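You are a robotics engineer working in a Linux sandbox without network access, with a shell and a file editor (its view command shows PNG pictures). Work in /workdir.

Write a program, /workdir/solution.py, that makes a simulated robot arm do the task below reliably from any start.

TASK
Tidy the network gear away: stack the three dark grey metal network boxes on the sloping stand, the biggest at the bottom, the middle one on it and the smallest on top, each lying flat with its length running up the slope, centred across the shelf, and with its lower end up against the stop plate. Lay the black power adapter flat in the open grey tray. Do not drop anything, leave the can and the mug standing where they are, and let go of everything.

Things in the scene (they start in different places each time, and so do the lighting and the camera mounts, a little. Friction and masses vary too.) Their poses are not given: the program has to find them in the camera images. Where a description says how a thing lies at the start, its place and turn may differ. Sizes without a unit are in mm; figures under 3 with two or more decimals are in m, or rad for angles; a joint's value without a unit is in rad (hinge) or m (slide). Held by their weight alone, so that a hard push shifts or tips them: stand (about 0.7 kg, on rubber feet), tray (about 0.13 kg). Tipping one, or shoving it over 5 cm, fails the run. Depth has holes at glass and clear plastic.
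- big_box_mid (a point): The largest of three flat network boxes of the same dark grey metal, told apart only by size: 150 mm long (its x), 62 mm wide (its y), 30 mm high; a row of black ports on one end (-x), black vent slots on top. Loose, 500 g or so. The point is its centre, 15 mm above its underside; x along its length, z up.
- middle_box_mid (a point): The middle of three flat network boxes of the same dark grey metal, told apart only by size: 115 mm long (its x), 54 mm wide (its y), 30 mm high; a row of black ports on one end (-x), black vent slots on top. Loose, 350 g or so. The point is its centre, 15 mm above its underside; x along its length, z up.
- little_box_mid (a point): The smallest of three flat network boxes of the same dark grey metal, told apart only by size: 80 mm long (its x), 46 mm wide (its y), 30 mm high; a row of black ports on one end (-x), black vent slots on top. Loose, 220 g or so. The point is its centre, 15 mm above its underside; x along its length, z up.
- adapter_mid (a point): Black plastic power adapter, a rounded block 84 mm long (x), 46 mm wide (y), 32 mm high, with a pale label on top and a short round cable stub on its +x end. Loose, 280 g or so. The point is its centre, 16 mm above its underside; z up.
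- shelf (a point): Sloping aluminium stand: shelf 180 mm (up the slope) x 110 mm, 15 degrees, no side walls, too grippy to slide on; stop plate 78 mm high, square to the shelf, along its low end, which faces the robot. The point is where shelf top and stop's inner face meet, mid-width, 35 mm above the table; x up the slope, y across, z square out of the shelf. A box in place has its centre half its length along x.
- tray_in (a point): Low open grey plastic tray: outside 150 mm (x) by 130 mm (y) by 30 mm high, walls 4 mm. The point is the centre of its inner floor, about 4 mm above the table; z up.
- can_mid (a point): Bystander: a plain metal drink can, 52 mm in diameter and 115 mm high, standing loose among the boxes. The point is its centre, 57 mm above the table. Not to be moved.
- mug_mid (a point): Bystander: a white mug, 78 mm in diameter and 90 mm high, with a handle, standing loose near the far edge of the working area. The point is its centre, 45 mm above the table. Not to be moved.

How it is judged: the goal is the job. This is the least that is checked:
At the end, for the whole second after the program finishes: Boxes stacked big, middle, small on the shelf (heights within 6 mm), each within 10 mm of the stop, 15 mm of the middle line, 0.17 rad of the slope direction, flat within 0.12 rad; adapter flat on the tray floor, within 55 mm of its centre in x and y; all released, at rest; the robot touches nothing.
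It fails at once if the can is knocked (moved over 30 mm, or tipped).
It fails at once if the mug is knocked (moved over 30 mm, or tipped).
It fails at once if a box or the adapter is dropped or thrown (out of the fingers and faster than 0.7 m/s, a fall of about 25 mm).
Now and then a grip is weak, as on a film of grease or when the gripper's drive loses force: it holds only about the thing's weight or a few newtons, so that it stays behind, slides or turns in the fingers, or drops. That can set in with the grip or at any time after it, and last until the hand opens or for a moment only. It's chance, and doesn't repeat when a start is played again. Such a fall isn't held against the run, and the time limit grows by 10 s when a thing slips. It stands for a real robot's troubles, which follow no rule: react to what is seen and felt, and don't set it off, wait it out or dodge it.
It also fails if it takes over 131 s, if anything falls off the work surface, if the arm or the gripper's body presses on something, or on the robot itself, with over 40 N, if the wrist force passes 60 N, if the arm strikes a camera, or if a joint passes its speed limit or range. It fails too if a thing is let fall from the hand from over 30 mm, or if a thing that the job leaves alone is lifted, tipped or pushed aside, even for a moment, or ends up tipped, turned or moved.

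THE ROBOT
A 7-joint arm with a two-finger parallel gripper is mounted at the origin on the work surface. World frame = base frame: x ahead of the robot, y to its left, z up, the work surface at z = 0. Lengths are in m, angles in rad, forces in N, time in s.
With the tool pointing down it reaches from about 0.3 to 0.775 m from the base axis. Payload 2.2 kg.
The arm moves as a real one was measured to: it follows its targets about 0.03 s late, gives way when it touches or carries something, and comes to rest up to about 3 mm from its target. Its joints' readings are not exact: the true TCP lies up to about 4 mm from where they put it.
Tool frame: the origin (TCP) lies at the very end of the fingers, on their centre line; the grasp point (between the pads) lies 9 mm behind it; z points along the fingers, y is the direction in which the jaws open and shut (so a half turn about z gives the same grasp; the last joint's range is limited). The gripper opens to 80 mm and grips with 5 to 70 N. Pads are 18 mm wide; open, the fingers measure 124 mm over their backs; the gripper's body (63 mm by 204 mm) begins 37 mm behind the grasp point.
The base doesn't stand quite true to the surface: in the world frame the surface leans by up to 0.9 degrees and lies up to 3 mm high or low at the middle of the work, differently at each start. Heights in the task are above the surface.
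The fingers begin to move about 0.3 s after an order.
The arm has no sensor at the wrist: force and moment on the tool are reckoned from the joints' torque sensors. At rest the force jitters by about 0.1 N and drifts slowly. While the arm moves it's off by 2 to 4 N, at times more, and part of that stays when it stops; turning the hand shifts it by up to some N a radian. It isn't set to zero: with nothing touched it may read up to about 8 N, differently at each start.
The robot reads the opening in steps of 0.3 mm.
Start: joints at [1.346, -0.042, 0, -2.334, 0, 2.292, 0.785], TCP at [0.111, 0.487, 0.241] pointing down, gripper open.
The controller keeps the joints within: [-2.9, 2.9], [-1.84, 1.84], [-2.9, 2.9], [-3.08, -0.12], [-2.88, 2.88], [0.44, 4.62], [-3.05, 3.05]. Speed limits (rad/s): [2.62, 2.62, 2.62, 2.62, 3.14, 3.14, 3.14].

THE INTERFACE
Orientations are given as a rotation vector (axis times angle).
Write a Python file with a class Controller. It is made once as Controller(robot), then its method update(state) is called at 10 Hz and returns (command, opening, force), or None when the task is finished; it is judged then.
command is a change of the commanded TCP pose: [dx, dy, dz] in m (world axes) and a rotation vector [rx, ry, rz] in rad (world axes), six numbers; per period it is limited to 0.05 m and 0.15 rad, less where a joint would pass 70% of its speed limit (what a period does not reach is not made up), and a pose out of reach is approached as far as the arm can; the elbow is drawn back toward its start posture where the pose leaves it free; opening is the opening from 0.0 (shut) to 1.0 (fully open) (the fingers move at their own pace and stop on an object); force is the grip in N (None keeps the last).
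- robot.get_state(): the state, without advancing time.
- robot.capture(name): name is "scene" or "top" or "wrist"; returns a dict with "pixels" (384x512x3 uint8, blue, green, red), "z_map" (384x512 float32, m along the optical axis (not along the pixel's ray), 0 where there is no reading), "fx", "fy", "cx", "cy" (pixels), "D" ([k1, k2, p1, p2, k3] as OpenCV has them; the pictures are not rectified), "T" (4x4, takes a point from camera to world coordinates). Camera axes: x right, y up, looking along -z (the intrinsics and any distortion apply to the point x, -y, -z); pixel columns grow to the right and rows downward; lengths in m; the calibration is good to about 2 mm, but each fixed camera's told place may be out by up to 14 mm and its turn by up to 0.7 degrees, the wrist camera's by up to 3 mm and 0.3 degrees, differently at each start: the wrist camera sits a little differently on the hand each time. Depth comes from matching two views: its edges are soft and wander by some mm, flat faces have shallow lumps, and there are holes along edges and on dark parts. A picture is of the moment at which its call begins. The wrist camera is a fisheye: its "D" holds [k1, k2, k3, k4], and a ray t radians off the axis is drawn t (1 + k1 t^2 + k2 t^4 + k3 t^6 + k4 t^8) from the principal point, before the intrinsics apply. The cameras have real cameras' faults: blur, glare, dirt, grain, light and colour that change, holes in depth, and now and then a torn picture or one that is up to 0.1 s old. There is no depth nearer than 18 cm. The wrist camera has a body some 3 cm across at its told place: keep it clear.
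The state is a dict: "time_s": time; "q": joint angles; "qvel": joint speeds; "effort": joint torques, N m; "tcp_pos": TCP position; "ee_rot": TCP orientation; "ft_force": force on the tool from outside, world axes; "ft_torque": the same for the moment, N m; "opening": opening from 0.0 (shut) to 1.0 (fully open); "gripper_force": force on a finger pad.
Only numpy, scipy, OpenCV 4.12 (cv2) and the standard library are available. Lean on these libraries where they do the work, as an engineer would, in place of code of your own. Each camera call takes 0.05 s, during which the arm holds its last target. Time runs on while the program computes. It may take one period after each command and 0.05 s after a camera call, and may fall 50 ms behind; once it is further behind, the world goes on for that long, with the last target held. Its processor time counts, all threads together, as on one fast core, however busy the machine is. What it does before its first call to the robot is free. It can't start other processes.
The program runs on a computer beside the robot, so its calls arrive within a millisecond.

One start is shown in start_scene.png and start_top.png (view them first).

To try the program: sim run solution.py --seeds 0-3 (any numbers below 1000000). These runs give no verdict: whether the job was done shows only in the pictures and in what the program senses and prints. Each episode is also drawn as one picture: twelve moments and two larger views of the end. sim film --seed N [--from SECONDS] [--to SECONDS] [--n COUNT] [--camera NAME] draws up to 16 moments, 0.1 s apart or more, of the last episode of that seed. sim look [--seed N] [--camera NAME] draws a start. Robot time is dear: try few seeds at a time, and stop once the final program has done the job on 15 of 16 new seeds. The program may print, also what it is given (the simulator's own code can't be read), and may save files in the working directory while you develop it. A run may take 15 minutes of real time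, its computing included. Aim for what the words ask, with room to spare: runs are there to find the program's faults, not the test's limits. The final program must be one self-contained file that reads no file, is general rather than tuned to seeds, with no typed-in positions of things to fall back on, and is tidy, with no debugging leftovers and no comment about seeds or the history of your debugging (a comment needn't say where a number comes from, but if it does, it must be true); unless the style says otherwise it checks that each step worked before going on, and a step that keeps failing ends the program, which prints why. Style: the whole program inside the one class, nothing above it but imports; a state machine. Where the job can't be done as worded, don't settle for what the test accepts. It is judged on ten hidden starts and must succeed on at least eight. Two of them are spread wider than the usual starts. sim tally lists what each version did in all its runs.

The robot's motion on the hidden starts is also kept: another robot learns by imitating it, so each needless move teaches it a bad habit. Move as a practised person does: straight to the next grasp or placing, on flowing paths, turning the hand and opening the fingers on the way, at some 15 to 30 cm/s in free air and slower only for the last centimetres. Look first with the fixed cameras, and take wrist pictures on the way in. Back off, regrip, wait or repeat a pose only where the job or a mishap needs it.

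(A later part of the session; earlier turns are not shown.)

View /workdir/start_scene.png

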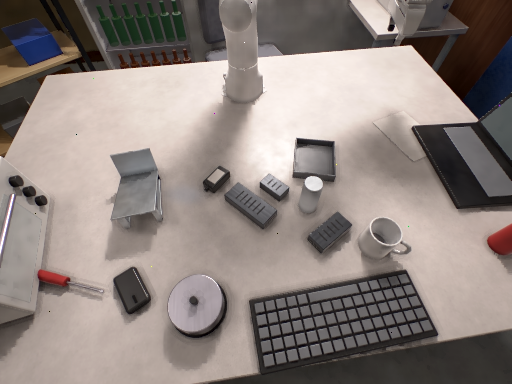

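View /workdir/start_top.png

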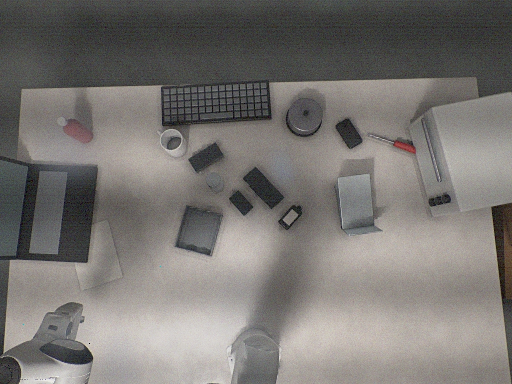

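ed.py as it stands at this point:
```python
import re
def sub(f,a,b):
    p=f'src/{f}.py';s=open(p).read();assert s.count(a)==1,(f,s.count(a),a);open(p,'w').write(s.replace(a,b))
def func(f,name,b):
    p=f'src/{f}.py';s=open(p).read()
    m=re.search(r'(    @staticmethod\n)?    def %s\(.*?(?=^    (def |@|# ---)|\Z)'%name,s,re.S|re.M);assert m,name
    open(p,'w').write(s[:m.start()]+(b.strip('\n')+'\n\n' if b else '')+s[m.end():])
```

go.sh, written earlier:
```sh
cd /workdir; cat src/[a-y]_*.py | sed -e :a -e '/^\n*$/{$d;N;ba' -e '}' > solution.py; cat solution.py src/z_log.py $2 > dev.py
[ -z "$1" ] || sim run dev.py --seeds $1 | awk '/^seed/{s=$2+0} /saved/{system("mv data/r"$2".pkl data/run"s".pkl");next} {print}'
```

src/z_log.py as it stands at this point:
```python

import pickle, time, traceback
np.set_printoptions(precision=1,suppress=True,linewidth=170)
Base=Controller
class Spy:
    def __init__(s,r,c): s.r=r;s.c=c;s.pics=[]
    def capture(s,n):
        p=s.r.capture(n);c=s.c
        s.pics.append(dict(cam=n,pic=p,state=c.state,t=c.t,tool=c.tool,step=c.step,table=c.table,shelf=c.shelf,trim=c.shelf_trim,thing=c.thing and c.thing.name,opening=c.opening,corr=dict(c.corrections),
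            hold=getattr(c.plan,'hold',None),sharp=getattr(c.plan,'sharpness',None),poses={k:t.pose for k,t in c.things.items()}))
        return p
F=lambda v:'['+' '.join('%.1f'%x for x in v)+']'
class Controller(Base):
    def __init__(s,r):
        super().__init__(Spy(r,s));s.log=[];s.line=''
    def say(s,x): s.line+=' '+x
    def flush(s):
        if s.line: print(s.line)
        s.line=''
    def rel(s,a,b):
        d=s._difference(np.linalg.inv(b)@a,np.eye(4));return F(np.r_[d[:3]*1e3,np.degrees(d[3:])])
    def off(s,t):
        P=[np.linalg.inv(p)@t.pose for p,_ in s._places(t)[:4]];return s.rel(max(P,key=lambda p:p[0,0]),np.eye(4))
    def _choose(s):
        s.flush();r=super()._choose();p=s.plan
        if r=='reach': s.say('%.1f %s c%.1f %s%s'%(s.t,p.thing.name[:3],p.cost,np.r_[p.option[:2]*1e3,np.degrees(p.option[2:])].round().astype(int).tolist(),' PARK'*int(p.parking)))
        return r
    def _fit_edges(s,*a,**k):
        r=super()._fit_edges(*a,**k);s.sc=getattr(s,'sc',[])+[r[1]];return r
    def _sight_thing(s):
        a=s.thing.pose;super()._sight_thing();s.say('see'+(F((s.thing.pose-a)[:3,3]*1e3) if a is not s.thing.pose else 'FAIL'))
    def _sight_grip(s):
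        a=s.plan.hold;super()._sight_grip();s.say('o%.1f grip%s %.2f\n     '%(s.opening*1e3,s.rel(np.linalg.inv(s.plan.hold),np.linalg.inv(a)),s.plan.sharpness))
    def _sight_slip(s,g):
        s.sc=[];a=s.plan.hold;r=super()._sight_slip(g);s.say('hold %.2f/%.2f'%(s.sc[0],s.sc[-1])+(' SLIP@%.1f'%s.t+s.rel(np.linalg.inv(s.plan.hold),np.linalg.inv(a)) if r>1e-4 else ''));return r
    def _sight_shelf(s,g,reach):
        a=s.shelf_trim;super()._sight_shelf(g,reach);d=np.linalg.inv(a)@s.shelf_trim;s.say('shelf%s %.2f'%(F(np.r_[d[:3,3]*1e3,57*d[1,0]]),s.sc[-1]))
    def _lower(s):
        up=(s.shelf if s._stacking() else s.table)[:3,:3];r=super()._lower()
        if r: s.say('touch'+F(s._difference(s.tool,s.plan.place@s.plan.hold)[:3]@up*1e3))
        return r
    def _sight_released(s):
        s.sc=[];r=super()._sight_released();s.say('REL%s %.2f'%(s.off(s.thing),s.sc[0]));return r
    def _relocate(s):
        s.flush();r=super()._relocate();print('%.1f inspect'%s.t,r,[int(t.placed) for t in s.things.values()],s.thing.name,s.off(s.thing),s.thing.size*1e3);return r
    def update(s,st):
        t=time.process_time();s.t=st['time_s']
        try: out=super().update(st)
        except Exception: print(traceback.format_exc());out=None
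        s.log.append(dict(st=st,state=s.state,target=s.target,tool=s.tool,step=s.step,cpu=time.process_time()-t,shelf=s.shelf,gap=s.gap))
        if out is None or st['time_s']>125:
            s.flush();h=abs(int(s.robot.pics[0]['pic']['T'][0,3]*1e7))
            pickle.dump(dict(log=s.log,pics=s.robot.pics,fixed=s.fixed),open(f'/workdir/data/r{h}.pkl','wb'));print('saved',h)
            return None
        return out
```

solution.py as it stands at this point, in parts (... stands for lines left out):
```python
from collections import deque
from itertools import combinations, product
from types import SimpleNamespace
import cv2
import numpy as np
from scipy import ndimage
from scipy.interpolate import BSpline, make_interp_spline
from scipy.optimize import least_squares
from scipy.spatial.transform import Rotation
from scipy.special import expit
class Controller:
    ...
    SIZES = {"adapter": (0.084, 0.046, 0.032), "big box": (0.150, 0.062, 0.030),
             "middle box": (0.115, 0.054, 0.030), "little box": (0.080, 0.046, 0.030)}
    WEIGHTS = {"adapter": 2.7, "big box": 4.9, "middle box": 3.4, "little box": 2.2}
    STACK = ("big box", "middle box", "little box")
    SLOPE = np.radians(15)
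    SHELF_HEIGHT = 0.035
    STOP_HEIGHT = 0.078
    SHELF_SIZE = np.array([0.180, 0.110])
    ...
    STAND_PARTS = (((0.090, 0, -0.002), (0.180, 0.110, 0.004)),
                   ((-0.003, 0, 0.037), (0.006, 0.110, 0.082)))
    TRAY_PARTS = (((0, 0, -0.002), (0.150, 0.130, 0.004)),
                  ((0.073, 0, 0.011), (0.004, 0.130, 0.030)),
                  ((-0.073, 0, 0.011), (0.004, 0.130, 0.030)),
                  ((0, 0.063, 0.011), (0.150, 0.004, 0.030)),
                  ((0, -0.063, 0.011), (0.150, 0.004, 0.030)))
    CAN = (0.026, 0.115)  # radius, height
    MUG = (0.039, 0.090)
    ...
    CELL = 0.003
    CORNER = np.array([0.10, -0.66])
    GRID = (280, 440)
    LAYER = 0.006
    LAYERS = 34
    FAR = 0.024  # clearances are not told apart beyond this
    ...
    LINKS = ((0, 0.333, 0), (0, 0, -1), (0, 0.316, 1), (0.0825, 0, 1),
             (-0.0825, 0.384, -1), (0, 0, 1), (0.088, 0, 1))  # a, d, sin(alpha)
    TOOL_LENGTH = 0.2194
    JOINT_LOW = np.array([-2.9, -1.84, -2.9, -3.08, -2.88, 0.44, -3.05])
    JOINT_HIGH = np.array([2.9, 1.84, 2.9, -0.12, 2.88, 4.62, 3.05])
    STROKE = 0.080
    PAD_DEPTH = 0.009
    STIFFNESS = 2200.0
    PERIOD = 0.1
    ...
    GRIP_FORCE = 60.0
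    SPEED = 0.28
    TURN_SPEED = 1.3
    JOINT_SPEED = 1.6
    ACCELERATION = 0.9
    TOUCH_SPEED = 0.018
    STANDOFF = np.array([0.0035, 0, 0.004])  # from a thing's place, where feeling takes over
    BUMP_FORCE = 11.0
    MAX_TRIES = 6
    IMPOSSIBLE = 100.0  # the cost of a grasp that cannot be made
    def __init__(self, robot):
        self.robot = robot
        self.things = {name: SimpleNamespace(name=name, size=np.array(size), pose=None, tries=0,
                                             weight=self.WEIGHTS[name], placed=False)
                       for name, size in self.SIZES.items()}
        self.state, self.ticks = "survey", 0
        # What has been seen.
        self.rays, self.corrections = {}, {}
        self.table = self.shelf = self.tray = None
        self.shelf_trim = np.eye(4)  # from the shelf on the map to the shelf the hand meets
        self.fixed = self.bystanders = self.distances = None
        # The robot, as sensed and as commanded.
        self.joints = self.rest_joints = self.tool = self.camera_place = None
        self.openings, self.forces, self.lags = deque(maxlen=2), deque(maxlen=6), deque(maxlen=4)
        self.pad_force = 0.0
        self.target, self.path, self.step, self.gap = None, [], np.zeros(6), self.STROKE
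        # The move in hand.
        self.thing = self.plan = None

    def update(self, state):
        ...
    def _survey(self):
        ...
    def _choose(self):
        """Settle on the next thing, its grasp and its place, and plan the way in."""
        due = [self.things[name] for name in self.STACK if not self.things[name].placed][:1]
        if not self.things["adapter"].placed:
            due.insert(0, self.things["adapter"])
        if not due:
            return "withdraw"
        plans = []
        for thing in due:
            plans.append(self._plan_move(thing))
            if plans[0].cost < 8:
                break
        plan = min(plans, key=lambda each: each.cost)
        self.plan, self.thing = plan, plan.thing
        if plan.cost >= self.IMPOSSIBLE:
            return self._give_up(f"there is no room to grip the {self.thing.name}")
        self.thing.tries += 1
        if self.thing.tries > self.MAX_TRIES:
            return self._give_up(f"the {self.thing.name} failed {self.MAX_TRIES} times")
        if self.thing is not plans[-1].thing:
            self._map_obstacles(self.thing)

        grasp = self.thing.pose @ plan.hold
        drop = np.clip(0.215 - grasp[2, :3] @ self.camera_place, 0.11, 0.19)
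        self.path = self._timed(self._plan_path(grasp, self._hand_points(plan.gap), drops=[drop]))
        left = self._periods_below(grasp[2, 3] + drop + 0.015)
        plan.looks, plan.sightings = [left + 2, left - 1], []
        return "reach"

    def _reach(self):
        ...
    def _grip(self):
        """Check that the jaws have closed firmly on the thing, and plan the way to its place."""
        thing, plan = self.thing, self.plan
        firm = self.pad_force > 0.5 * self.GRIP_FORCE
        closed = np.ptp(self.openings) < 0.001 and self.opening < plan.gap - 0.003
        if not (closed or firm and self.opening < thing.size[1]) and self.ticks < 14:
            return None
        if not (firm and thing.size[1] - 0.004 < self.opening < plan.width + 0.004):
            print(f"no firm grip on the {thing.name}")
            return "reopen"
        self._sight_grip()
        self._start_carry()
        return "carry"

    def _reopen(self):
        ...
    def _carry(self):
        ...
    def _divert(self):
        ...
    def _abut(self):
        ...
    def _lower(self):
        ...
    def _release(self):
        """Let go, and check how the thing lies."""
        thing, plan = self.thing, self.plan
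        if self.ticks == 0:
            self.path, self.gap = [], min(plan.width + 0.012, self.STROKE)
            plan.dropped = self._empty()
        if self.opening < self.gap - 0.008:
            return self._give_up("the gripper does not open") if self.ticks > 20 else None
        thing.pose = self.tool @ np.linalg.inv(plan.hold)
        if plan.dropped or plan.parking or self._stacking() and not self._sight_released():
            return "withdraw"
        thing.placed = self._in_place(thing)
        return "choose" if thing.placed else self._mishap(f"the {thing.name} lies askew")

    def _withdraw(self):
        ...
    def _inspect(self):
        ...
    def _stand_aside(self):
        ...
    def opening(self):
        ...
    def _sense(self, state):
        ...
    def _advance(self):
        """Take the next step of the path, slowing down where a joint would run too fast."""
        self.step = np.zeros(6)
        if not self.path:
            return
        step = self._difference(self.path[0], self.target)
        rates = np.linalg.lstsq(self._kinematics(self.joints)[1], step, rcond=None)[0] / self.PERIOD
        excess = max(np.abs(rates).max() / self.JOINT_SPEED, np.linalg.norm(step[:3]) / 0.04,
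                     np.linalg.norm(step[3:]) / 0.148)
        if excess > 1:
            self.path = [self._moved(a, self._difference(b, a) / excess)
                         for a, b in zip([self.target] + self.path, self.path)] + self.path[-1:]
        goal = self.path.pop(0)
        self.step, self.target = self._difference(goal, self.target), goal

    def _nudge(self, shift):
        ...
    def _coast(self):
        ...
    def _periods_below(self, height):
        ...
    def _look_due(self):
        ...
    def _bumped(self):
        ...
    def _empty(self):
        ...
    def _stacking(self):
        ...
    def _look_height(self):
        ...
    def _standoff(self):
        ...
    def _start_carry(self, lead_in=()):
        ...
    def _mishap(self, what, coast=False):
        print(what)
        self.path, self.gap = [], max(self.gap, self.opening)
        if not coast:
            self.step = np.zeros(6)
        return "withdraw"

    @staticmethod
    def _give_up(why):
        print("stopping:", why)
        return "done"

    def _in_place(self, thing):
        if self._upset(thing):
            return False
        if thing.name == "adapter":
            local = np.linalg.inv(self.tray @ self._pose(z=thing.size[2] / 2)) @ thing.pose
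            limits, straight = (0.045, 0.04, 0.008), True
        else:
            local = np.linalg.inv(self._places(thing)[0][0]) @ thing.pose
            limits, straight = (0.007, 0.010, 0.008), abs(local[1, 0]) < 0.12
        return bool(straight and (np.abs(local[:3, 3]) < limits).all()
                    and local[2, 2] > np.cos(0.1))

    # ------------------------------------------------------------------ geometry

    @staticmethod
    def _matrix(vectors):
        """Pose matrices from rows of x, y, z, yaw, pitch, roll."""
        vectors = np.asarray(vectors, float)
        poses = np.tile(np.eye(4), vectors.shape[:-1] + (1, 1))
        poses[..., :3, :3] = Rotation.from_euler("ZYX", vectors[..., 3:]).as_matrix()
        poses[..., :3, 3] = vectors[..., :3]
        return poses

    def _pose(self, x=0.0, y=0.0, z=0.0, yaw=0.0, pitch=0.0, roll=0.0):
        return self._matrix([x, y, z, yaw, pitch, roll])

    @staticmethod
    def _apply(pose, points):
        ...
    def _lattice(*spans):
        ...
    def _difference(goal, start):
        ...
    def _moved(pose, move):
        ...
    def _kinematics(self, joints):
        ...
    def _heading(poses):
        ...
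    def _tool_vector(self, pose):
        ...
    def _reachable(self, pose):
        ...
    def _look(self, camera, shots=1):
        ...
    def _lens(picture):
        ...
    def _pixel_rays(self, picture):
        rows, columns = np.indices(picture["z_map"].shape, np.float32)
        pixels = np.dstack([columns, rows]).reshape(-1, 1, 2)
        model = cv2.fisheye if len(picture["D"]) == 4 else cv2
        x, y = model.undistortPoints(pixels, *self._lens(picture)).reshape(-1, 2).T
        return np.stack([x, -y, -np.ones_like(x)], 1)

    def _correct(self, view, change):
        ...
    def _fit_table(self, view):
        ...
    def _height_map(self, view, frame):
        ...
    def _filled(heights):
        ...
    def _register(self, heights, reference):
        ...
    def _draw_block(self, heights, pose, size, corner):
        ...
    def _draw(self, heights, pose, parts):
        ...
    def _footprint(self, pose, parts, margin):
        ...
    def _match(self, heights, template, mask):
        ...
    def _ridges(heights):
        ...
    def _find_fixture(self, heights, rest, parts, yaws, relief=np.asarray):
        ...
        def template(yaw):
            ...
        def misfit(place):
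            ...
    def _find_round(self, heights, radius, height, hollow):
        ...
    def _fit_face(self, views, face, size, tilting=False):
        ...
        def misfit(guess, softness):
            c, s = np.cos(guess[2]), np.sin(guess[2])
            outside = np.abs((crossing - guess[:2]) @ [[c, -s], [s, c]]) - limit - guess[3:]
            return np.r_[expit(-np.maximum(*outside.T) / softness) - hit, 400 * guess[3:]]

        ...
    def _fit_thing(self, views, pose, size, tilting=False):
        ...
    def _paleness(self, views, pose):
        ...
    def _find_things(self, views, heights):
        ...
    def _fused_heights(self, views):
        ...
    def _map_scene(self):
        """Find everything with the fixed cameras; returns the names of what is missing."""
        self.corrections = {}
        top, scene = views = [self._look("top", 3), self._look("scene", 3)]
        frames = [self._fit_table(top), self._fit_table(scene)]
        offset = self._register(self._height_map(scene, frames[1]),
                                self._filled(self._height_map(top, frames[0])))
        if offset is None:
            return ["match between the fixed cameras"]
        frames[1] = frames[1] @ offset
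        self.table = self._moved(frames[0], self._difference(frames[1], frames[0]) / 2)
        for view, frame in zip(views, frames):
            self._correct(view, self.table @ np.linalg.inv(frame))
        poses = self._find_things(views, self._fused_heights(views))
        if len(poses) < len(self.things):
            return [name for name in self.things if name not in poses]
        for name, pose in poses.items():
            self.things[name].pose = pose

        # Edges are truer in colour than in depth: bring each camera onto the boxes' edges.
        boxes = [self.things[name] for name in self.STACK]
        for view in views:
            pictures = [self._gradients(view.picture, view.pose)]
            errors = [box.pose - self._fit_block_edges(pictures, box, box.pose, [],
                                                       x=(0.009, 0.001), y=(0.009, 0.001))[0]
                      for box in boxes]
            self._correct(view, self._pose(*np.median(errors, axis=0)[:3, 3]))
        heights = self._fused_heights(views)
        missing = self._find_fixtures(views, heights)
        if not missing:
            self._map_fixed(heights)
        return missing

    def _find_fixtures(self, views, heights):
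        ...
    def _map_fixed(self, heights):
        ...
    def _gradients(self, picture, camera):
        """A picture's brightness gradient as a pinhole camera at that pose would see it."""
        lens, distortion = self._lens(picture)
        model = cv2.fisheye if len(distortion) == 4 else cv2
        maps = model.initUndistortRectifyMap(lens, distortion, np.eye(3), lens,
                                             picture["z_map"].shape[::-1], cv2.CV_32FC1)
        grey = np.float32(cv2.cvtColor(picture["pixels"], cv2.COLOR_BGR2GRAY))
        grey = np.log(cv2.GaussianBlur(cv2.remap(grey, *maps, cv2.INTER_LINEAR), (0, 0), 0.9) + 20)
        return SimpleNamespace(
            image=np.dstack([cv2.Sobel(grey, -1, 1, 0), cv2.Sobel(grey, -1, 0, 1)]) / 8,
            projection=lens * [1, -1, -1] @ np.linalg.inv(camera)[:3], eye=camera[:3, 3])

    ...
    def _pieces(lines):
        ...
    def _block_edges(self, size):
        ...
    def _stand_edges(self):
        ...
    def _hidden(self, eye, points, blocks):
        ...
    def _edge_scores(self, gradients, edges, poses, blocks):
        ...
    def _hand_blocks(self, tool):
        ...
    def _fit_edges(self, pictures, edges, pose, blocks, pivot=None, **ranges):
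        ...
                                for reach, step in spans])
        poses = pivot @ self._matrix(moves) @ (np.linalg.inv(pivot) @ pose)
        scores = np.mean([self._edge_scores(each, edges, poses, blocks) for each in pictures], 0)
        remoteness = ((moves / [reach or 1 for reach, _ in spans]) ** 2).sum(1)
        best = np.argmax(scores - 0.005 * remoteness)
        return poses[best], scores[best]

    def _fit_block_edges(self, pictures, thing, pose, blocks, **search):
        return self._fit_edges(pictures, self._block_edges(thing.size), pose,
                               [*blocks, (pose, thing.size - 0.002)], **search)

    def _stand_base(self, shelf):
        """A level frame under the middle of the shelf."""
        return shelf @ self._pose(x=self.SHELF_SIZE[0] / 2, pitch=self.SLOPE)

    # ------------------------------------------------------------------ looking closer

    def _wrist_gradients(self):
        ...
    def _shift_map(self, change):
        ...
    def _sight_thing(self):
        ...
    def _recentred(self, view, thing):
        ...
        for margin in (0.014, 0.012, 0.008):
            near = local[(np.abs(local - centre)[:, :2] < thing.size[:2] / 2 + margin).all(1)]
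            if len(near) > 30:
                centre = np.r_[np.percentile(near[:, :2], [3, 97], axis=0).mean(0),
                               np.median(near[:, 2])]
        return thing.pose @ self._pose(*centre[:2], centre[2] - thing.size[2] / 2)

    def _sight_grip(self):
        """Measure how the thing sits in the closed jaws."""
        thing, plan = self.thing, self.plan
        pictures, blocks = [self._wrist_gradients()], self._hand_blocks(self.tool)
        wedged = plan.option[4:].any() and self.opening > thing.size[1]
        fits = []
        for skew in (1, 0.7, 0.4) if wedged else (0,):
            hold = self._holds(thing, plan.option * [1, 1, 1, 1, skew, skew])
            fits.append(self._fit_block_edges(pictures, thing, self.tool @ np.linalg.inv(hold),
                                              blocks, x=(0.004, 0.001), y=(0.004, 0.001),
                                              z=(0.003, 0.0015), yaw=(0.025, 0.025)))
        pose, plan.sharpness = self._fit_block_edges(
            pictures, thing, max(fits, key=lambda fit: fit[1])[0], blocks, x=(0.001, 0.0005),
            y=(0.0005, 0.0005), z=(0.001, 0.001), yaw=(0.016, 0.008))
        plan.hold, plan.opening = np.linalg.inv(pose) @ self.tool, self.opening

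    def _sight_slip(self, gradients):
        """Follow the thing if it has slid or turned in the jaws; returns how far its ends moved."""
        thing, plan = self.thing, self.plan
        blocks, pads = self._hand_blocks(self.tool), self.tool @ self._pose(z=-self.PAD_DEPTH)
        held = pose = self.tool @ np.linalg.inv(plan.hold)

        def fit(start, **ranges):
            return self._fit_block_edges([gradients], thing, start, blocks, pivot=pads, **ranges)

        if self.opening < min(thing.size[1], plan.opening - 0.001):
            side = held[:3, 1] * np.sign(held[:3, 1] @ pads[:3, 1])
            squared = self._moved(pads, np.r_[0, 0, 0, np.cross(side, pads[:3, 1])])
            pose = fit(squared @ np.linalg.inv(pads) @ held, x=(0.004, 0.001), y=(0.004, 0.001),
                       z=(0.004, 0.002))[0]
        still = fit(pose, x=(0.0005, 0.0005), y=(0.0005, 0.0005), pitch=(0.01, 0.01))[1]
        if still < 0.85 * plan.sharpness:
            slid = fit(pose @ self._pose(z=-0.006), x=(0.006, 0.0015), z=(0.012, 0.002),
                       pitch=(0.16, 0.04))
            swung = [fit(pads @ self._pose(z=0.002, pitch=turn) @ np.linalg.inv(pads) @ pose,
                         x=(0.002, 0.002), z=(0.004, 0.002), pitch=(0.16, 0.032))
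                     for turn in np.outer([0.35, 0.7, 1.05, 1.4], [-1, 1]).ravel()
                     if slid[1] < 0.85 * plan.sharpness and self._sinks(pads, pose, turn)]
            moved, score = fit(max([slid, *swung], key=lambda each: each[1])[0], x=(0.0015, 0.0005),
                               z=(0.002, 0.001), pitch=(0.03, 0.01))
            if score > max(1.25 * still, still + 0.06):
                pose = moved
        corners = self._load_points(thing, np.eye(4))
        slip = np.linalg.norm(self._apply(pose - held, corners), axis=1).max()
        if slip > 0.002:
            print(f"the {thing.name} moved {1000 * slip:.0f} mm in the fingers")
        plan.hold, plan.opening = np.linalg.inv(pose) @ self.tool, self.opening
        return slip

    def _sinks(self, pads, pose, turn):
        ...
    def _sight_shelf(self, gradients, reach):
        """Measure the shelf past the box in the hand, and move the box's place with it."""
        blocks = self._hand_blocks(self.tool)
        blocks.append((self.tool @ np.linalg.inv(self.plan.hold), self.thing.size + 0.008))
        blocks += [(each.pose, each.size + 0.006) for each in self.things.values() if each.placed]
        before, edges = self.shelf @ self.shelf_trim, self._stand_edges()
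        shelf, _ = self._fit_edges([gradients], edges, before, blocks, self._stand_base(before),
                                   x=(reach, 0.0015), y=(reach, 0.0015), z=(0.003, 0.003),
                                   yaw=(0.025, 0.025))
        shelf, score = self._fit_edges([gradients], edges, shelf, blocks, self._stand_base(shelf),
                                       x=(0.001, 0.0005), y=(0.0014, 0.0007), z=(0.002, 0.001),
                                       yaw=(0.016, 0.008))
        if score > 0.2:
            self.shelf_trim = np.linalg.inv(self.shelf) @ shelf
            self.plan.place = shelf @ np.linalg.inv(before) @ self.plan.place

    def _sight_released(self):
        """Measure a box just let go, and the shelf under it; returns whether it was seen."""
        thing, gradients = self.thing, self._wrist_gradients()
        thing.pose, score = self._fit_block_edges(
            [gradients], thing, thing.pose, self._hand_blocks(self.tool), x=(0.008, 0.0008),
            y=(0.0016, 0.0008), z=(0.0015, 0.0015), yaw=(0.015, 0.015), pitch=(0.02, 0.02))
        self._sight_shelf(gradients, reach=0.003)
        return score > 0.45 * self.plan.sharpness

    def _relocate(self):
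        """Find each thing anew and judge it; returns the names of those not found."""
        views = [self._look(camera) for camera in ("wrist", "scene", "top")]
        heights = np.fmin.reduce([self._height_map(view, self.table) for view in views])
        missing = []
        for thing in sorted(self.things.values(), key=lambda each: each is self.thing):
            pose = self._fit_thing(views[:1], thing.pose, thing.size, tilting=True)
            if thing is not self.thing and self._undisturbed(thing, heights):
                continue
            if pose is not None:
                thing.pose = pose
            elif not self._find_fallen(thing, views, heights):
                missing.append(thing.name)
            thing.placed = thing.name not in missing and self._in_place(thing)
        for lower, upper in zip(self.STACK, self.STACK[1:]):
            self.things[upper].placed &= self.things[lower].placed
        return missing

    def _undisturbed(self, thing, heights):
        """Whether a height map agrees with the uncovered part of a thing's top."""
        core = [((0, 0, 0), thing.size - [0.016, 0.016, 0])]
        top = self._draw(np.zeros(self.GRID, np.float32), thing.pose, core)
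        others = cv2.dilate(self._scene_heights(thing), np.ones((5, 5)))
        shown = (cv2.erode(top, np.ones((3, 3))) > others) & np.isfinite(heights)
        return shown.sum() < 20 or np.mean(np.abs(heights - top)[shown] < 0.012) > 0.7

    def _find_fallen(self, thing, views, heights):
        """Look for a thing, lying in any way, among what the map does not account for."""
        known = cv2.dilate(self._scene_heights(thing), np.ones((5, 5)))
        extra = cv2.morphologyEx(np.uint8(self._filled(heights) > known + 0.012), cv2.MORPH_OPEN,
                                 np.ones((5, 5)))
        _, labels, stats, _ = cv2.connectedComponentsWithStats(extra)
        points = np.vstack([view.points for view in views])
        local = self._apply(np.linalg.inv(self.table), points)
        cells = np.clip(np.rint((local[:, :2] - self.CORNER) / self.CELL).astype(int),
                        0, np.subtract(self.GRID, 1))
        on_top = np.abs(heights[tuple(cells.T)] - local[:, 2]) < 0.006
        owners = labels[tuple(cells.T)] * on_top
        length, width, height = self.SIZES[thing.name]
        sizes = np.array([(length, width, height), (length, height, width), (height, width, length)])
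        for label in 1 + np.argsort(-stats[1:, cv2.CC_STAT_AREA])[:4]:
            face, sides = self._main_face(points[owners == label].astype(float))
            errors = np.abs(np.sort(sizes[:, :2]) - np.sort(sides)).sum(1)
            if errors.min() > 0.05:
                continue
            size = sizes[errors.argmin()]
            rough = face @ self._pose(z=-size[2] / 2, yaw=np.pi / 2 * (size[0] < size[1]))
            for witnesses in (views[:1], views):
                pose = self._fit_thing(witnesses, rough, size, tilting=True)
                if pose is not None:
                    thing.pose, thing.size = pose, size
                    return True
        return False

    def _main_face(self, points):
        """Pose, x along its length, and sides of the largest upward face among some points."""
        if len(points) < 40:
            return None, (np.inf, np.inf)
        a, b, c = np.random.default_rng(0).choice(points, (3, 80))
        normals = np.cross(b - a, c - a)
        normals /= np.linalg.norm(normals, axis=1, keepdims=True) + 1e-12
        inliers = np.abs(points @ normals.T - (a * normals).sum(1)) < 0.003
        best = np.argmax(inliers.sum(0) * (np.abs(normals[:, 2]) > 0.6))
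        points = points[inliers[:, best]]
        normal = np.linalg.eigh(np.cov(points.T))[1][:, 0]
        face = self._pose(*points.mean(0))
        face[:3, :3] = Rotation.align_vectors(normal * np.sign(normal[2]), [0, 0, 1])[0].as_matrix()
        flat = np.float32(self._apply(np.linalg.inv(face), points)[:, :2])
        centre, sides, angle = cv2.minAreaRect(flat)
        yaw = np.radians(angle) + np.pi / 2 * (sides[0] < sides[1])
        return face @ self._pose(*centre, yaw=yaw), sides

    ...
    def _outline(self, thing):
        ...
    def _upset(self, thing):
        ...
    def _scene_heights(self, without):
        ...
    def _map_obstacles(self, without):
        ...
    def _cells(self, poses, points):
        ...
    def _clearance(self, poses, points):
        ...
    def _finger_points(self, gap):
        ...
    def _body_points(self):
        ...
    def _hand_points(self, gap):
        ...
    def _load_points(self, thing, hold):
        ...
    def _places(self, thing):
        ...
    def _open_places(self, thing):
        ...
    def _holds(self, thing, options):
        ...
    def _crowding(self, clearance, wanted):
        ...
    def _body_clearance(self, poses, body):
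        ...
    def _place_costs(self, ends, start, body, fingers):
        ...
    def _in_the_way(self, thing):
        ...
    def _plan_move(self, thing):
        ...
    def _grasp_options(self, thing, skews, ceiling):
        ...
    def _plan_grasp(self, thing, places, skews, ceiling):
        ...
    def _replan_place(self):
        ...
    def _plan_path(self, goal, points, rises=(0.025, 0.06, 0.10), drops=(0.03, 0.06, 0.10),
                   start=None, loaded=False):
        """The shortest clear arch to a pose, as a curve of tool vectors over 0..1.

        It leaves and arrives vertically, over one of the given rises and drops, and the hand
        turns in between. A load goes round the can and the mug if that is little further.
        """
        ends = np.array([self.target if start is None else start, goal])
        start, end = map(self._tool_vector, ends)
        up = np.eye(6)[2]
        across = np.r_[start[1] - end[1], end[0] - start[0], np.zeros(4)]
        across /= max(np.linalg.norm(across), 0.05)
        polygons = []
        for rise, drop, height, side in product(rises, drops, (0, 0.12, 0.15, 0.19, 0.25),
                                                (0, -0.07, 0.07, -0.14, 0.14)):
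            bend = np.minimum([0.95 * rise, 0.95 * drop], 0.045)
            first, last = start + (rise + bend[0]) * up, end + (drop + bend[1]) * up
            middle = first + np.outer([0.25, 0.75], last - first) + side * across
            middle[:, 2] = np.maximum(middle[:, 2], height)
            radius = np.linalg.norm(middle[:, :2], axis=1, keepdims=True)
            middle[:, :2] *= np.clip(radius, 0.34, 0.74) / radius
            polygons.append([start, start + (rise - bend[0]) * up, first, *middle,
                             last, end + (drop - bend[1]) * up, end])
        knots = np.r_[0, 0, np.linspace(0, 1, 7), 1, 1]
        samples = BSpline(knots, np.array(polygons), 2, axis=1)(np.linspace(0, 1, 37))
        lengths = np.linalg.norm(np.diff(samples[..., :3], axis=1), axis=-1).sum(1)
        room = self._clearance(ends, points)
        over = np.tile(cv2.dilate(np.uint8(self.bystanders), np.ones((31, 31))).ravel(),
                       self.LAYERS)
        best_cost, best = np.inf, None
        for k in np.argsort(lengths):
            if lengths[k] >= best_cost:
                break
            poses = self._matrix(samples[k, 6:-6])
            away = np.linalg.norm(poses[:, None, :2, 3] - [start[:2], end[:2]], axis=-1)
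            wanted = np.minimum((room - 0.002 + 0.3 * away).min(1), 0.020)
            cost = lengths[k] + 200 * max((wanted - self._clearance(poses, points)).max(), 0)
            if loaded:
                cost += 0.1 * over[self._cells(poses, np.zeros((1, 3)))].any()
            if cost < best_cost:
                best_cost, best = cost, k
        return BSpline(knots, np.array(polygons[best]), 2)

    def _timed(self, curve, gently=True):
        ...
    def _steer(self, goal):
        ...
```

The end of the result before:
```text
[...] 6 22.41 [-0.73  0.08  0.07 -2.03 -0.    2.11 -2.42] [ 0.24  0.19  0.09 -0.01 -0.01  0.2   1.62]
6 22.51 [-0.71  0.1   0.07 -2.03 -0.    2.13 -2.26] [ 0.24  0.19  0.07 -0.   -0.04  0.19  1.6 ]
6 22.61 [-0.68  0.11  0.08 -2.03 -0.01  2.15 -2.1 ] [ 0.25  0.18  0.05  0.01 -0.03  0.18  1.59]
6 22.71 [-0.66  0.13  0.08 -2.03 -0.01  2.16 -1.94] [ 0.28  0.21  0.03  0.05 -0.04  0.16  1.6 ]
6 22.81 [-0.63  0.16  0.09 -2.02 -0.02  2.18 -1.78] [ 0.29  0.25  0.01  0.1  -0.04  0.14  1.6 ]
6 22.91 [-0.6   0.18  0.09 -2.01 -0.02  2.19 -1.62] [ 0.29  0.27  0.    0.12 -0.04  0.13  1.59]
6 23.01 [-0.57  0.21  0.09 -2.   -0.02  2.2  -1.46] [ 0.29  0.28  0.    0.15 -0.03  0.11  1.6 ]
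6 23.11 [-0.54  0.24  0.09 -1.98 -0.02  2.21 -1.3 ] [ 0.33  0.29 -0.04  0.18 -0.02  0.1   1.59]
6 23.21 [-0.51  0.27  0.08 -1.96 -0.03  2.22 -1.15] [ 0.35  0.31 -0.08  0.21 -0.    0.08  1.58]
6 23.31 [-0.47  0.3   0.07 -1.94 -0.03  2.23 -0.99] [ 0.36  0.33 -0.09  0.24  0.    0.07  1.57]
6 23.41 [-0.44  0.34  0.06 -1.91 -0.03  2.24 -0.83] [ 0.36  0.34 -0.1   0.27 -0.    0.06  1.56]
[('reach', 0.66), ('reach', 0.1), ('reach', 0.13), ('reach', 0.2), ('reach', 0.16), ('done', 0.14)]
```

```bash
cd /workdir; python3 - <<'E'
from ed import *
sub('b_states','''            self.path = [self._moved(a, self._difference(b, a) / excess)
                         for a, b in zip([self.target] + self.path, self.path)] + self.path[-1:]
''','''            extra, self.delay = divmod(self.delay + 1 - 1 / excess, 1)
            slowed = [self._moved(a, self._difference(b, a) / excess)
                      for a, b in zip([self.target] + self.path, self.path)]
            self.path = (slowed if extra else slowed[:-1]) + self.path[-1:]
''')
sub('b_states','''        # The move in hand.''','''        self.delay = 0.0  # the part of a period by which slowing has put the path back
        # The move in hand.''')
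sub('b_states','plans[0].cost < 8','plans[0].cost < 14')
sub('e_plan','np.clip(radius, 0.34, 0.74)','np.clip(radius, innermost, 0.74)')
sub('e_plan','        polygons = []\n','        innermost = min(np.linalg.norm(ends[:, :2, 3], axis=1).min(), 0.44)\n        polygons = []\n')
sub('d_see','''            return np.r_[expit(-np.maximum(*outside.T) / softness) - hit, 400 * guess[3:]]''','''            # Soft edges shrink a face; only the depth shadow beside it could make it seem larger.
            return np.r_[expit(-np.maximum(*outside.T) / softness) - hit,
                         400 * guess[3:] + 2e7 * np.maximum(guess[3:], 0) ** 2]''')
func('d_see3','_fit_block_edges','''
    def _fit_block_edges(self, pictures, thing, pose, blocks, **search):
        """Fit a thing's edges, which being rounded show a little inside its outline."""
        return self._fit_edges(pictures, self._block_edges(thing.size - 0.0025), pose,
                               [*blocks, (pose, thing.size - 0.004)], **search)
''')
func('d_see3','_sight_grip','''
    def _sight_grip(self):
        """Settle how the thing sits in the closed jaws, and note how it looks there.

        A skewed grip either stays wedged, wholly or in part, or squares the thing up.
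        """
        thing, plan = self.thing, self.plan
        pictures, blocks = [self._wrist_gradients()], self._hand_blocks(self.tool)
        miss = (np.linalg.inv(thing.pose) @ self.tool - plan.hold)[[0, 2], 3]
        wedged = plan.option[4:].any() and self.opening > thing.size[1]
        fits = []
        for skew in (1, 0.7, 0.4) if wedged else (0,):
            hold = self._holds(thing, np.r_[plan.option[:2] + miss, plan.option[2:4],
                                            plan.option[4:] * skew])
            fits.append((hold, *self._fit_block_edges(
                pictures, thing, self.tool @ np.linalg.inv(hold), blocks, x=(0.003, 0.0006),
                y=(0.003, 0.0006), z=(0.002, 0.001), yaw=(0.015, 0.015))))
        plan.hold, pose, plan.sharpness = max(fits, key=lambda fit: fit[2])
        plan.seen, plan.opening = np.linalg.inv(self.tool) @ pose, self.opening
''')
sub('d_see3','held = pose = self.tool @ np.linalg.inv(plan.hold)','held = pose = self.tool @ plan.seen')
sub('d_see3','''        plan.hold, plan.opening = np.linalg.inv(pose) @ self.tool, self.opening
        return slip''','''            plan.seen = np.linalg.inv(self.tool) @ pose
            plan.hold, plan.opening = np.linalg.inv(plan.seen), self.opening
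        return slip''')
sub('d_see3','''        if score > 0.2:
''','''        if score > 0.2:
            shelf[2, 3] = before[2, 3]
''')
func('d_see3','_sight_released','''
    def _sight_released(self):
        """Measure the shelf under a box just let go; returns whether the box stayed as held."""
        gradients = self._wrist_gradients()
        self._sight_shelf(gradients, reach=0.0045)
        stayed, moved = (self._fit_block_edges(
            [gradients], self.thing, self.tool @ self.plan.seen, self._hand_blocks(self.tool),
            x=(reach, 0.001), y=(0.001, 0.001), z=(0.003, 0.0015), pitch=(10 * reach, 0.025))[1]
            for reach in (0.0025, 0.01))
        return stayed > max(0.4 * self.plan.sharpness, 0.8 * moved)
''')
func('d_see3','_relocate','''
    def _relocate(self):
        """Find each thing anew and judge it; returns the names of those not found."""
        views = [self._look(camera) for camera in ("wrist", "scene", "top")]
        covered = [lower for lower, upper in zip(self.STACK, self.STACK[1:])
                   if np.linalg.norm((self.things[upper].pose - self.things[lower].pose)[:3, 3]) < 0.06]
        missing = []
        for thing in sorted(self.things.values(), key=lambda each: each is self.thing):
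            near = np.linalg.norm((thing.pose - self.tool)[:2, 3]) < 0.12
            pose = None
            if near and thing.name not in covered:
                pose = self._fit_thing(views[:1], thing.pose, thing.size, tilting=True)
            if pose is not None:
                thing.pose = pose
            elif (thing.placed or thing is not self.thing) and self._undisturbed(thing, views):
                continue
            elif not self._find_fallen(thing, views):
                missing.append(thing.name)
            thing.placed = thing.name not in missing and self._in_place(thing)
        for lower, upper in zip(self.STACK, self.STACK[1:]):
            self.things[upper].placed &= self.things[lower].placed
        return missing
''')
func('d_see3','_undisturbed','''
    def _undisturbed(self, thing, views):
        """Whether the cameras see a thing's top where it should be, rather than through it."""
        x, y, z = thing.size / 2 - [0.008, 0.008, 0]
        top = self._apply(thing.pose, self._lattice((-x, x, 15), (-y, y, 7), (z, z, 1)))
        beyond = []
        for view in views:
            points = self._apply(np.linalg.inv(view.pose), top) * [1, -1, -1]
            model, lens, distortion = self._lens(view.picture)
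            pixels = model.projectPoints(points[:, None], np.zeros(3), np.zeros(3), lens, distortion)
            depths = cv2.remap(view.picture["z_map"], np.float32(pixels[0]), None, cv2.INTER_NEAREST)
            beyond.extend((depths[:, 0] - points[:, 2])[points[:, 2] > 0.18])
        return np.sum(np.greater(beyond, 0.015)) <= 10 + 0.5 * np.sum(np.abs(beyond) < 0.015)
''')
func('d_see','_lens','''
    @staticmethod
    def _lens(picture):
        """The OpenCV module for a picture's kind of lens, its camera matrix and its distortion."""
        matrix = [[picture["fx"], 0, picture["cx"]], [0, picture["fy"], picture["cy"]], [0, 0, 1]]
        model = cv2.fisheye if len(picture["D"]) == 4 else cv2
        return model, np.array(matrix), np.asarray(picture["D"], float)
''')
sub('d_see','''        model = cv2.fisheye if len(picture["D"]) == 4 else cv2
        x, y = model.undistortPoints(pixels, *self._lens(picture))''','''        model, lens, distortion = self._lens(picture)
        x, y = model.undistortPoints(pixels, lens, distortion)''')
sub('d_see2','''        lens, distortion = self._lens(picture)
        model = cv2.fisheye if len(distortion) == 4 else cv2
''','''        model, lens, distortion = self._lens(picture)
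''')
sub('d_see3','def _find_fallen(self, thing, views, heights)','def _find_fallen(self, thing, views)')
sub('d_see3','''        known = cv2.dilate(self._scene_heights(thing), np.ones((5, 5)))
        extra = cv2.morphologyEx(np.uint8(self._filled(heights) > known + 0.012), cv2.MORPH_OPEN,
                                 np.ones((5, 5)))
''','''        known = self._scene_heights(thing)
        maps = np.array([self._height_map(view, self.table) for view in views])
        heights = self._filled(np.fmin.reduce(np.where(maps > known - 0.02, maps, np.nan)))
        extra = np.uint8(heights > cv2.dilate(known, np.ones((5, 5))) + 0.012)
        extra = cv2.morphologyEx(extra, cv2.MORPH_OPEN, np.ones((5, 5)))
''')
sub('d_see3','''            errors = np.abs(np.sort(sizes[:, :2]) - np.sort(sides)).sum(1)
''','''            errors = np.abs(np.sort(sizes[:, :2]) - np.sort(sides)).sum(1)
            errors += sizes[:, 2] * face[2, 2] > (np.linalg.inv(self.table) @ face)[2, 3] + 0.008
''')
sub('d_see3','return None, (np.inf, np.inf)','return np.eye(4), (np.inf, np.inf)')
sub('z_log','pics=s.robot.pics,','pics=s.robot.pics[:64],')
sub('z_log',"s.off(s.thing),s.sc[0]))","s.off(s.thing),s.sc[-2])+'/%.2f'%s.sc[-1])")
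sub('z_log',"s.rel(np.linalg.inv(s.plan.hold),np.linalg.inv(a)),s.plan.sharpness","s.rel(s.plan.seen,np.linalg.inv(a)),s.plan.sharpness")
E
sed -i 's/K,D=c._lens/_,K,D=c._lens/' ol.py; bash go.sh 3; bash go.sh 12; bash go.sh 15-16; bash go.sh 32
```

```text
seed 3: ran (33.13 s, 0.38 s of it while the program computed)
  peaks (forces smoothed over 0.04 s; joint_speed as a share of its limit): {'wrist_N': 8.55, 'joint_speed': 0.74}
  printed:
     0.0 ada c4.0 [20, 6, 0, 10, 0, 0] see[-3.5 9.5 2.3] see[1.7 -0.3 0.5] o45.5 grip[-2.2 -1.8 0.7 0.0 -0.0 0.0] 0.54
          hold 0.57/0.57 hold 0.43/0.47 touch[-0.7 1.4 0.8]
     8.0 big c1.4 [0, 0, 0, 0, 0, 0] see[-0.8 -0.5 2.0] see[-0.0 -0.9 -0.1] o61.2 grip[-1.5 0.0 0.4 0.0 -0.0 -0.0] 0.63
          hold 0.64/0.64 shelf[3.5 -0.5 -1.0 1.8] 0.43 touch[0.7 -0.3 1.7] shelf[-1.0 -5.1 0.3 -0.5] 0.41 REL[2.1 7.3 -3.5 -0.0 0.0 0.5] 0.55/0.56
     15.2 mid c5.6 [0, 6, 0, -20, 0, 10] see[-1.7 -1.7 -1.6] see[-0.1 0.2 0.5] o54.7 grip[0.6 -0.3 0.9 3.0 0.0 0.0] 0.69
          hold 0.69/0.69 shelf[-3.8 0.0 1.1 0.0] 0.42 touch[2.7 -2.7 -3.8] shelf[2.9 -1.5 -0.8 0.0] 0.44 REL[-0.4 -0.6 0.2 0.1 0.2 0.4] 0.69/0.69
     20.9 lit c3.6 [-19, 0, 0, -30, 0, 0] see[-0.4 -0.3 2.2] see[0.4 -0.4 0.5] o45.5 grip[-0.1 -0.0 1.9 -0.0 -0.0 -0.0] 0.76
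          hold 0.75/0.75 hold 0.66/0.66 shelf[-2.9 2.2 0.8 -0.4] 0.45 touch[2.0 -3.4 -0.6] shelf[2.9 -2.9 -0.8 0.4] 0.51 REL[-2.5 -0.6 -1.9 -0.3 -0.2 -0.6] 0.63/0.66
    31.7 inspect [] [1, 1, 1, 1] little box [0.8 6.3 1.1 1.2 -0.1 0.5] [80. 46. 30.]
seed 3 drawn, picture: /workdir/pics/film_52_3.png
1 run
seed 12: ran (32.57 s, 0.57 s of it while the program computed)
  peaks (forces smoothed over 0.04 s; joint_speed as a share of its limit): {'wrist_N': 11.01, 'joint_speed': 0.57}
  printed:
     0.0 ada c1.2 [-10, 0, 0, -10, 0, 0] see[-4.6 -2.0 10.0] see[0.4 1.3 0.1] o45.5 grip[-1.9 0.0 -1.6 0.0 0.0 -0.0] 0.42
          hold 0.62/0.62 hold 0.40/0.40
     7.7 big c9.8 [-27, 0, 180, 30, 14, 0] see[-4.9 -2.1 -1.1] see[0.5 -0.7 -0.2] o66.3 grip[-0.5 -1.2 1.2 -0.0 0.0 0.0] 0.42
          hold 0.67/0.67 hold 0.52/0.52 shelf[12.1 -3.0 -3.3 0.0] 0.30 touch[-2.3 1.0 1.9] shelf[-0.5 3.8 0.2 0.0] 0.56 REL[-3.6 1.5 -1.0 -0.0 0.1 -0.0] 0.42/0.43
     15.6 mid c1.1 [0, 0, 180, 0, 0, 0] see[6.5 0.7 1.0] see[-0.4 -0.9 -0.6] o53.2 grip[-3.0 0.0 0.4 0.0 -0.0 -0.0] 0.58
          hold 0.50/0.50 shelf[-0.0 0.7 0.0 -0.4] 0.40 touch[-1.5 1.5 1.2] shelf[-0.5 -0.0 0.1 -0.0] 0.39 REL[0.8 -0.7 -0.5 -0.1 0.1 0.0] 0.54/0.55
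     23.3 lit c3.7 [-28, 0, 0, -30, 0, 0] see[5.7 3.2 2.1] see[-0.1 -0.5 -0.2] o45.5 grip[0.1 -0.0 2.0 -0.0 0.0 -0.9] 0.60
          hold 0.69/0.69 hold 0.56/0.56 shelf[3.4 -1.5 -0.9 -0.0] 0.47 touch[-1.6 0.8 1.3] shelf[-1.0 -0.7 0.3 0.4] 0.47 REL[-0.7 2.1 -2.2 -0.1 0.0 -0.5] 0.52/0.53
    31.1 inspect [] [1, 1, 1, 1] little box [0.1 4.1 -1.4 0.3 -0.5 -0.6] [80. 46. 30.]
seed 12 drawn, picture: /workdir/pics/film_53_12.png
1 run
seed 15: ran (34.47 s, 0.52 s of it while the program computed)
  peaks (forces smoothed over 0.04 s; joint_speed as a share of its limit): {'wrist_N': 9.06, 'joint_speed': 0.55}
  printed:
     0.0 ada c0.9 [0, 0, 0, 10, 0, 0] see[-2.2 5.2 1.8] see[1.5 -0.0 0.6] o45.5 grip[-2.8 1.8 2.1 0.0 -0.0 -0.0] 0.44
          hold 0.46/0.46 touch[-0.5 -0.1 0.6]
    the big box moved 12 mm in the fingers
     9.0 big c6.6 [9, 0, 0, 30, 14, 0] see[-1.3 -3.6 0.1] see[0.2 -2.2 -0.1] o65.1 grip[-2.2 1.0 -2.1 0.0 -0.0 3.3] 0.40
          hold 0.50/0.50 hold 0.17/0.42 SLIP@14.8[0.8 2.2 2.8 -1.0 5.6 -0.9] shelf[6.3 10.9 -1.9 -2.3] 0.39 hold 0.44/0.44 hold 0.44/0.44 shelf[0.0 -1.5 0.0 0.0] 0.45 touch[2.2 1.1 4.4] shelf[-0.5 -1.5 0.2 0.0] 0.43 REL[-2.1 2.6 -4.8 0.1 0.0 -0.0] 0.40/0.41
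     17.4 mid c0.3 [0, 0, 0, 0, 0, 0] see[1.1 4.1 1.4] see[-0.3 -0.6 -0.7] o53.2 grip[2.8 1.8 -0.4 -0.0 0.0 0.9] 0.58
          hold 0.53/0.53 shelf[0.1 -4.4 0.1 1.4] 0.35 touch[-1.8 2.1 -1.4] shelf[-0.0 0.0 0.0 0.0] 0.40 REL[-1.4 1.0 0.3 0.0 -0.1 -0.0] 0.60/0.61
     24.9 lit c5.5 [-28, 0, 180, 30, 0, 0] see[3.6 5.7 2.8] see[0.6 -0.4 -0.7] o45.8 grip[-3.6 3.0 0.1 -0.0 -0.0 -0.9] 0.32
          hold 0.57/0.57 hold 0.56/0.56 shelf[-0.0 1.5 -0.0 0.0] 0.55 touch[-0.2 1.5 -0.8] shelf[-4.3 -0.8 1.2 0.0] 0.64 REL[-3.3 -2.0 -1.8 0.1 0.1 -0.1] 0.41/0.61
    33.0 inspect [] [1, 1, 1, 1] little box [-6.6 -5.6 -0.7 -0.7 0.2 3.3] [80. 46. 30.]
seed 16: ran (31.09 s, 0.59 s of it while the program computed)
  peaks (forces smoothed over 0.04 s; joint_speed as a share of its limit): {'wrist_N': 10.29, 'joint_speed': 0.56}
  printed:
     0.0 ada c6.3 [-30, 0, 0, -20, -14, 0] see[2.1 2.3 7.0] see[-0.0 0.2 0.0] o49.0 grip[-1.9 1.2 -1.8 0.0 0.0 0.0] 0.62
          hold 0.75/0.75 hold 0.62/0.62 touch[0.3 0.7 7.8]
     7.0 big c0.8 [0, 0, 0, -10, 0, 0] see[-2.3 0.5 0.2] see[-0.1 -0.6 -0.5] o61.2 grip[-0.5 0.6 1.8 0.0 0.0 -0.0] 0.54
          hold 0.76/0.76 shelf[4.4 -0.7 -1.1 1.4] 0.37 touch[-2.5 -0.8 0.3] shelf[0.5 -2.3 -0.1 -0.5] 0.42 REL[-0.2 -3.5 -1.0 -0.0 0.2 0.4] 0.55/0.55
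     13.4 mid c6.3 [0, 6, 0, 0, 0, -10] see[1.5 1.7 1.9] see[-0.0 0.7 0.4] o54.7 grip[-1.1 -0.2 -0.3 -6.0 -0.0 -0.9] 0.49
          hold 0.50/0.50 shelf[-2.4 1.5 0.6 0.9] 0.29 touch[1.8 -0.7 0.9] shelf[-0.0 0.8 0.0 -0.9] 0.36 REL[-0.1 0.5 0.0 0.3 0.0 0.9] 0.66/0.65
     22.1 lit c0.7 [0, 0, 0, 0, 0, 0] see[-2.0 0.4 0.4] see[1.0 0.0 0.1] o45.5 grip[0.6 0.6 -0.3 0.0 -0.0 -0.0] 0.52
          hold 0.60/0.60 shelf[0.5 0.1 -0.1 0.4] 0.36 touch[-0.4 -0.5 -2.2] shelf[0.5 -1.4 -0.1 0.4] 0.36 REL[-1.7 1.0 -0.6 -0.1 0.0 -0.4] 0.65/0.64
    29.5 inspect [] [1, 1, 1, 1] little box [-2.4 2.8 1.0 -0.5 0.6 -0.1] [80. 46. 30.]
seed 15 drawn, picture: /workdir/pics/film_55_15.png
seed 16 drawn, picture: /workdir/pics/film_55_16.png
2 run
seed 32: ran (32.6 s, 0.45 s of it while the program computed)
  peaks (forces smoothed over 0.04 s; joint_speed as a share of its limit): {'wrist_N': 9.51, 'joint_speed': 0.64}
  printed:
    the adapter moved 15 mm in the fingers
     0.0 ada c1.1 [0, 0, 0, -10, 0, 0] see[1.5 -8.2 -5.2] see[-0.4 1.0 0.2] o45.5 grip[-2.7 -0.0 -0.6 -0.0 -0.0 -0.0] 0.46
          hold 0.36/0.58 SLIP@6.1[-11.7 -0.0 -1.8 -0.0 8.6 -0.0] hold 0.59/0.59 hold 0.60/0.60 touch[-0.1 0.7 6.9]
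    the big box moved 19 mm in the fingers
     8.0 big c10.8 [-36, 0, 0, -30, -14, 0] see[0.8 -0.5 2.1] see[-0.3 0.1 -0.4] o65.7 grip[-0.8 -0.6 0.8 -0.0 -0.0 0.9] 0.58
          hold 0.31/0.61 SLIP@12.7[1.0 -1.0 -3.5 2.6 10.0 0.9] hold 0.60/0.60 hold 0.56/0.56 shelf[-2.9 1.5 0.8 -0.4] 0.46 touch[-0.7 0.7 4.4] shelf[0.0 -0.7 0.0 -0.4] 0.47 REL[0.9 -1.6 -0.7 -0.1 -0.0 0.3] 0.42/0.46
     15.4 mid c1.7 [0, 0, 0, -10, 0, 0] see[-0.5 0.9 -0.7] see[1.6 -0.5 0.2] o53.2 grip[-0.9 0.0 0.9 -0.0 0.0 0.0] 0.57
          hold 0.60/0.60 shelf[0.5 1.5 -0.1 -1.4] 0.54 touch[0.8 -0.5 -6.2] shelf[-1.9 -0.7 0.5 0.4] 0.47 REL[2.0 0.3 -1.4 -0.3 -0.1 -0.2] 0.59/0.61
     23.4 lit c0.1 [0, 0, 0, 0, 0, 0] see[1.0 2.4 0.2] see[0.8 -0.0 0.4] o45.5 grip[-1.8 1.2 -0.7 -0.0 0.0 -0.9] 0.47
          hold 0.54/0.54 shelf[0.0 -0.0 0.0 -0.0] 0.47 touch[1.7 -0.6 -1.0] shelf[-0.0 -0.0 0.0 0.0] 0.45 REL[0.4 -0.1 -1.2 -0.1 -0.1 0.2] 0.61/0.63
    31.1 inspect [] [1, 1, 1, 1] little box [1.4 3.2 0.7 0.3 0.2 -0.2] [80. 46. 30.]
seed 32 drawn, picture: /workdir/pics/film_56_32.png
1 run
```

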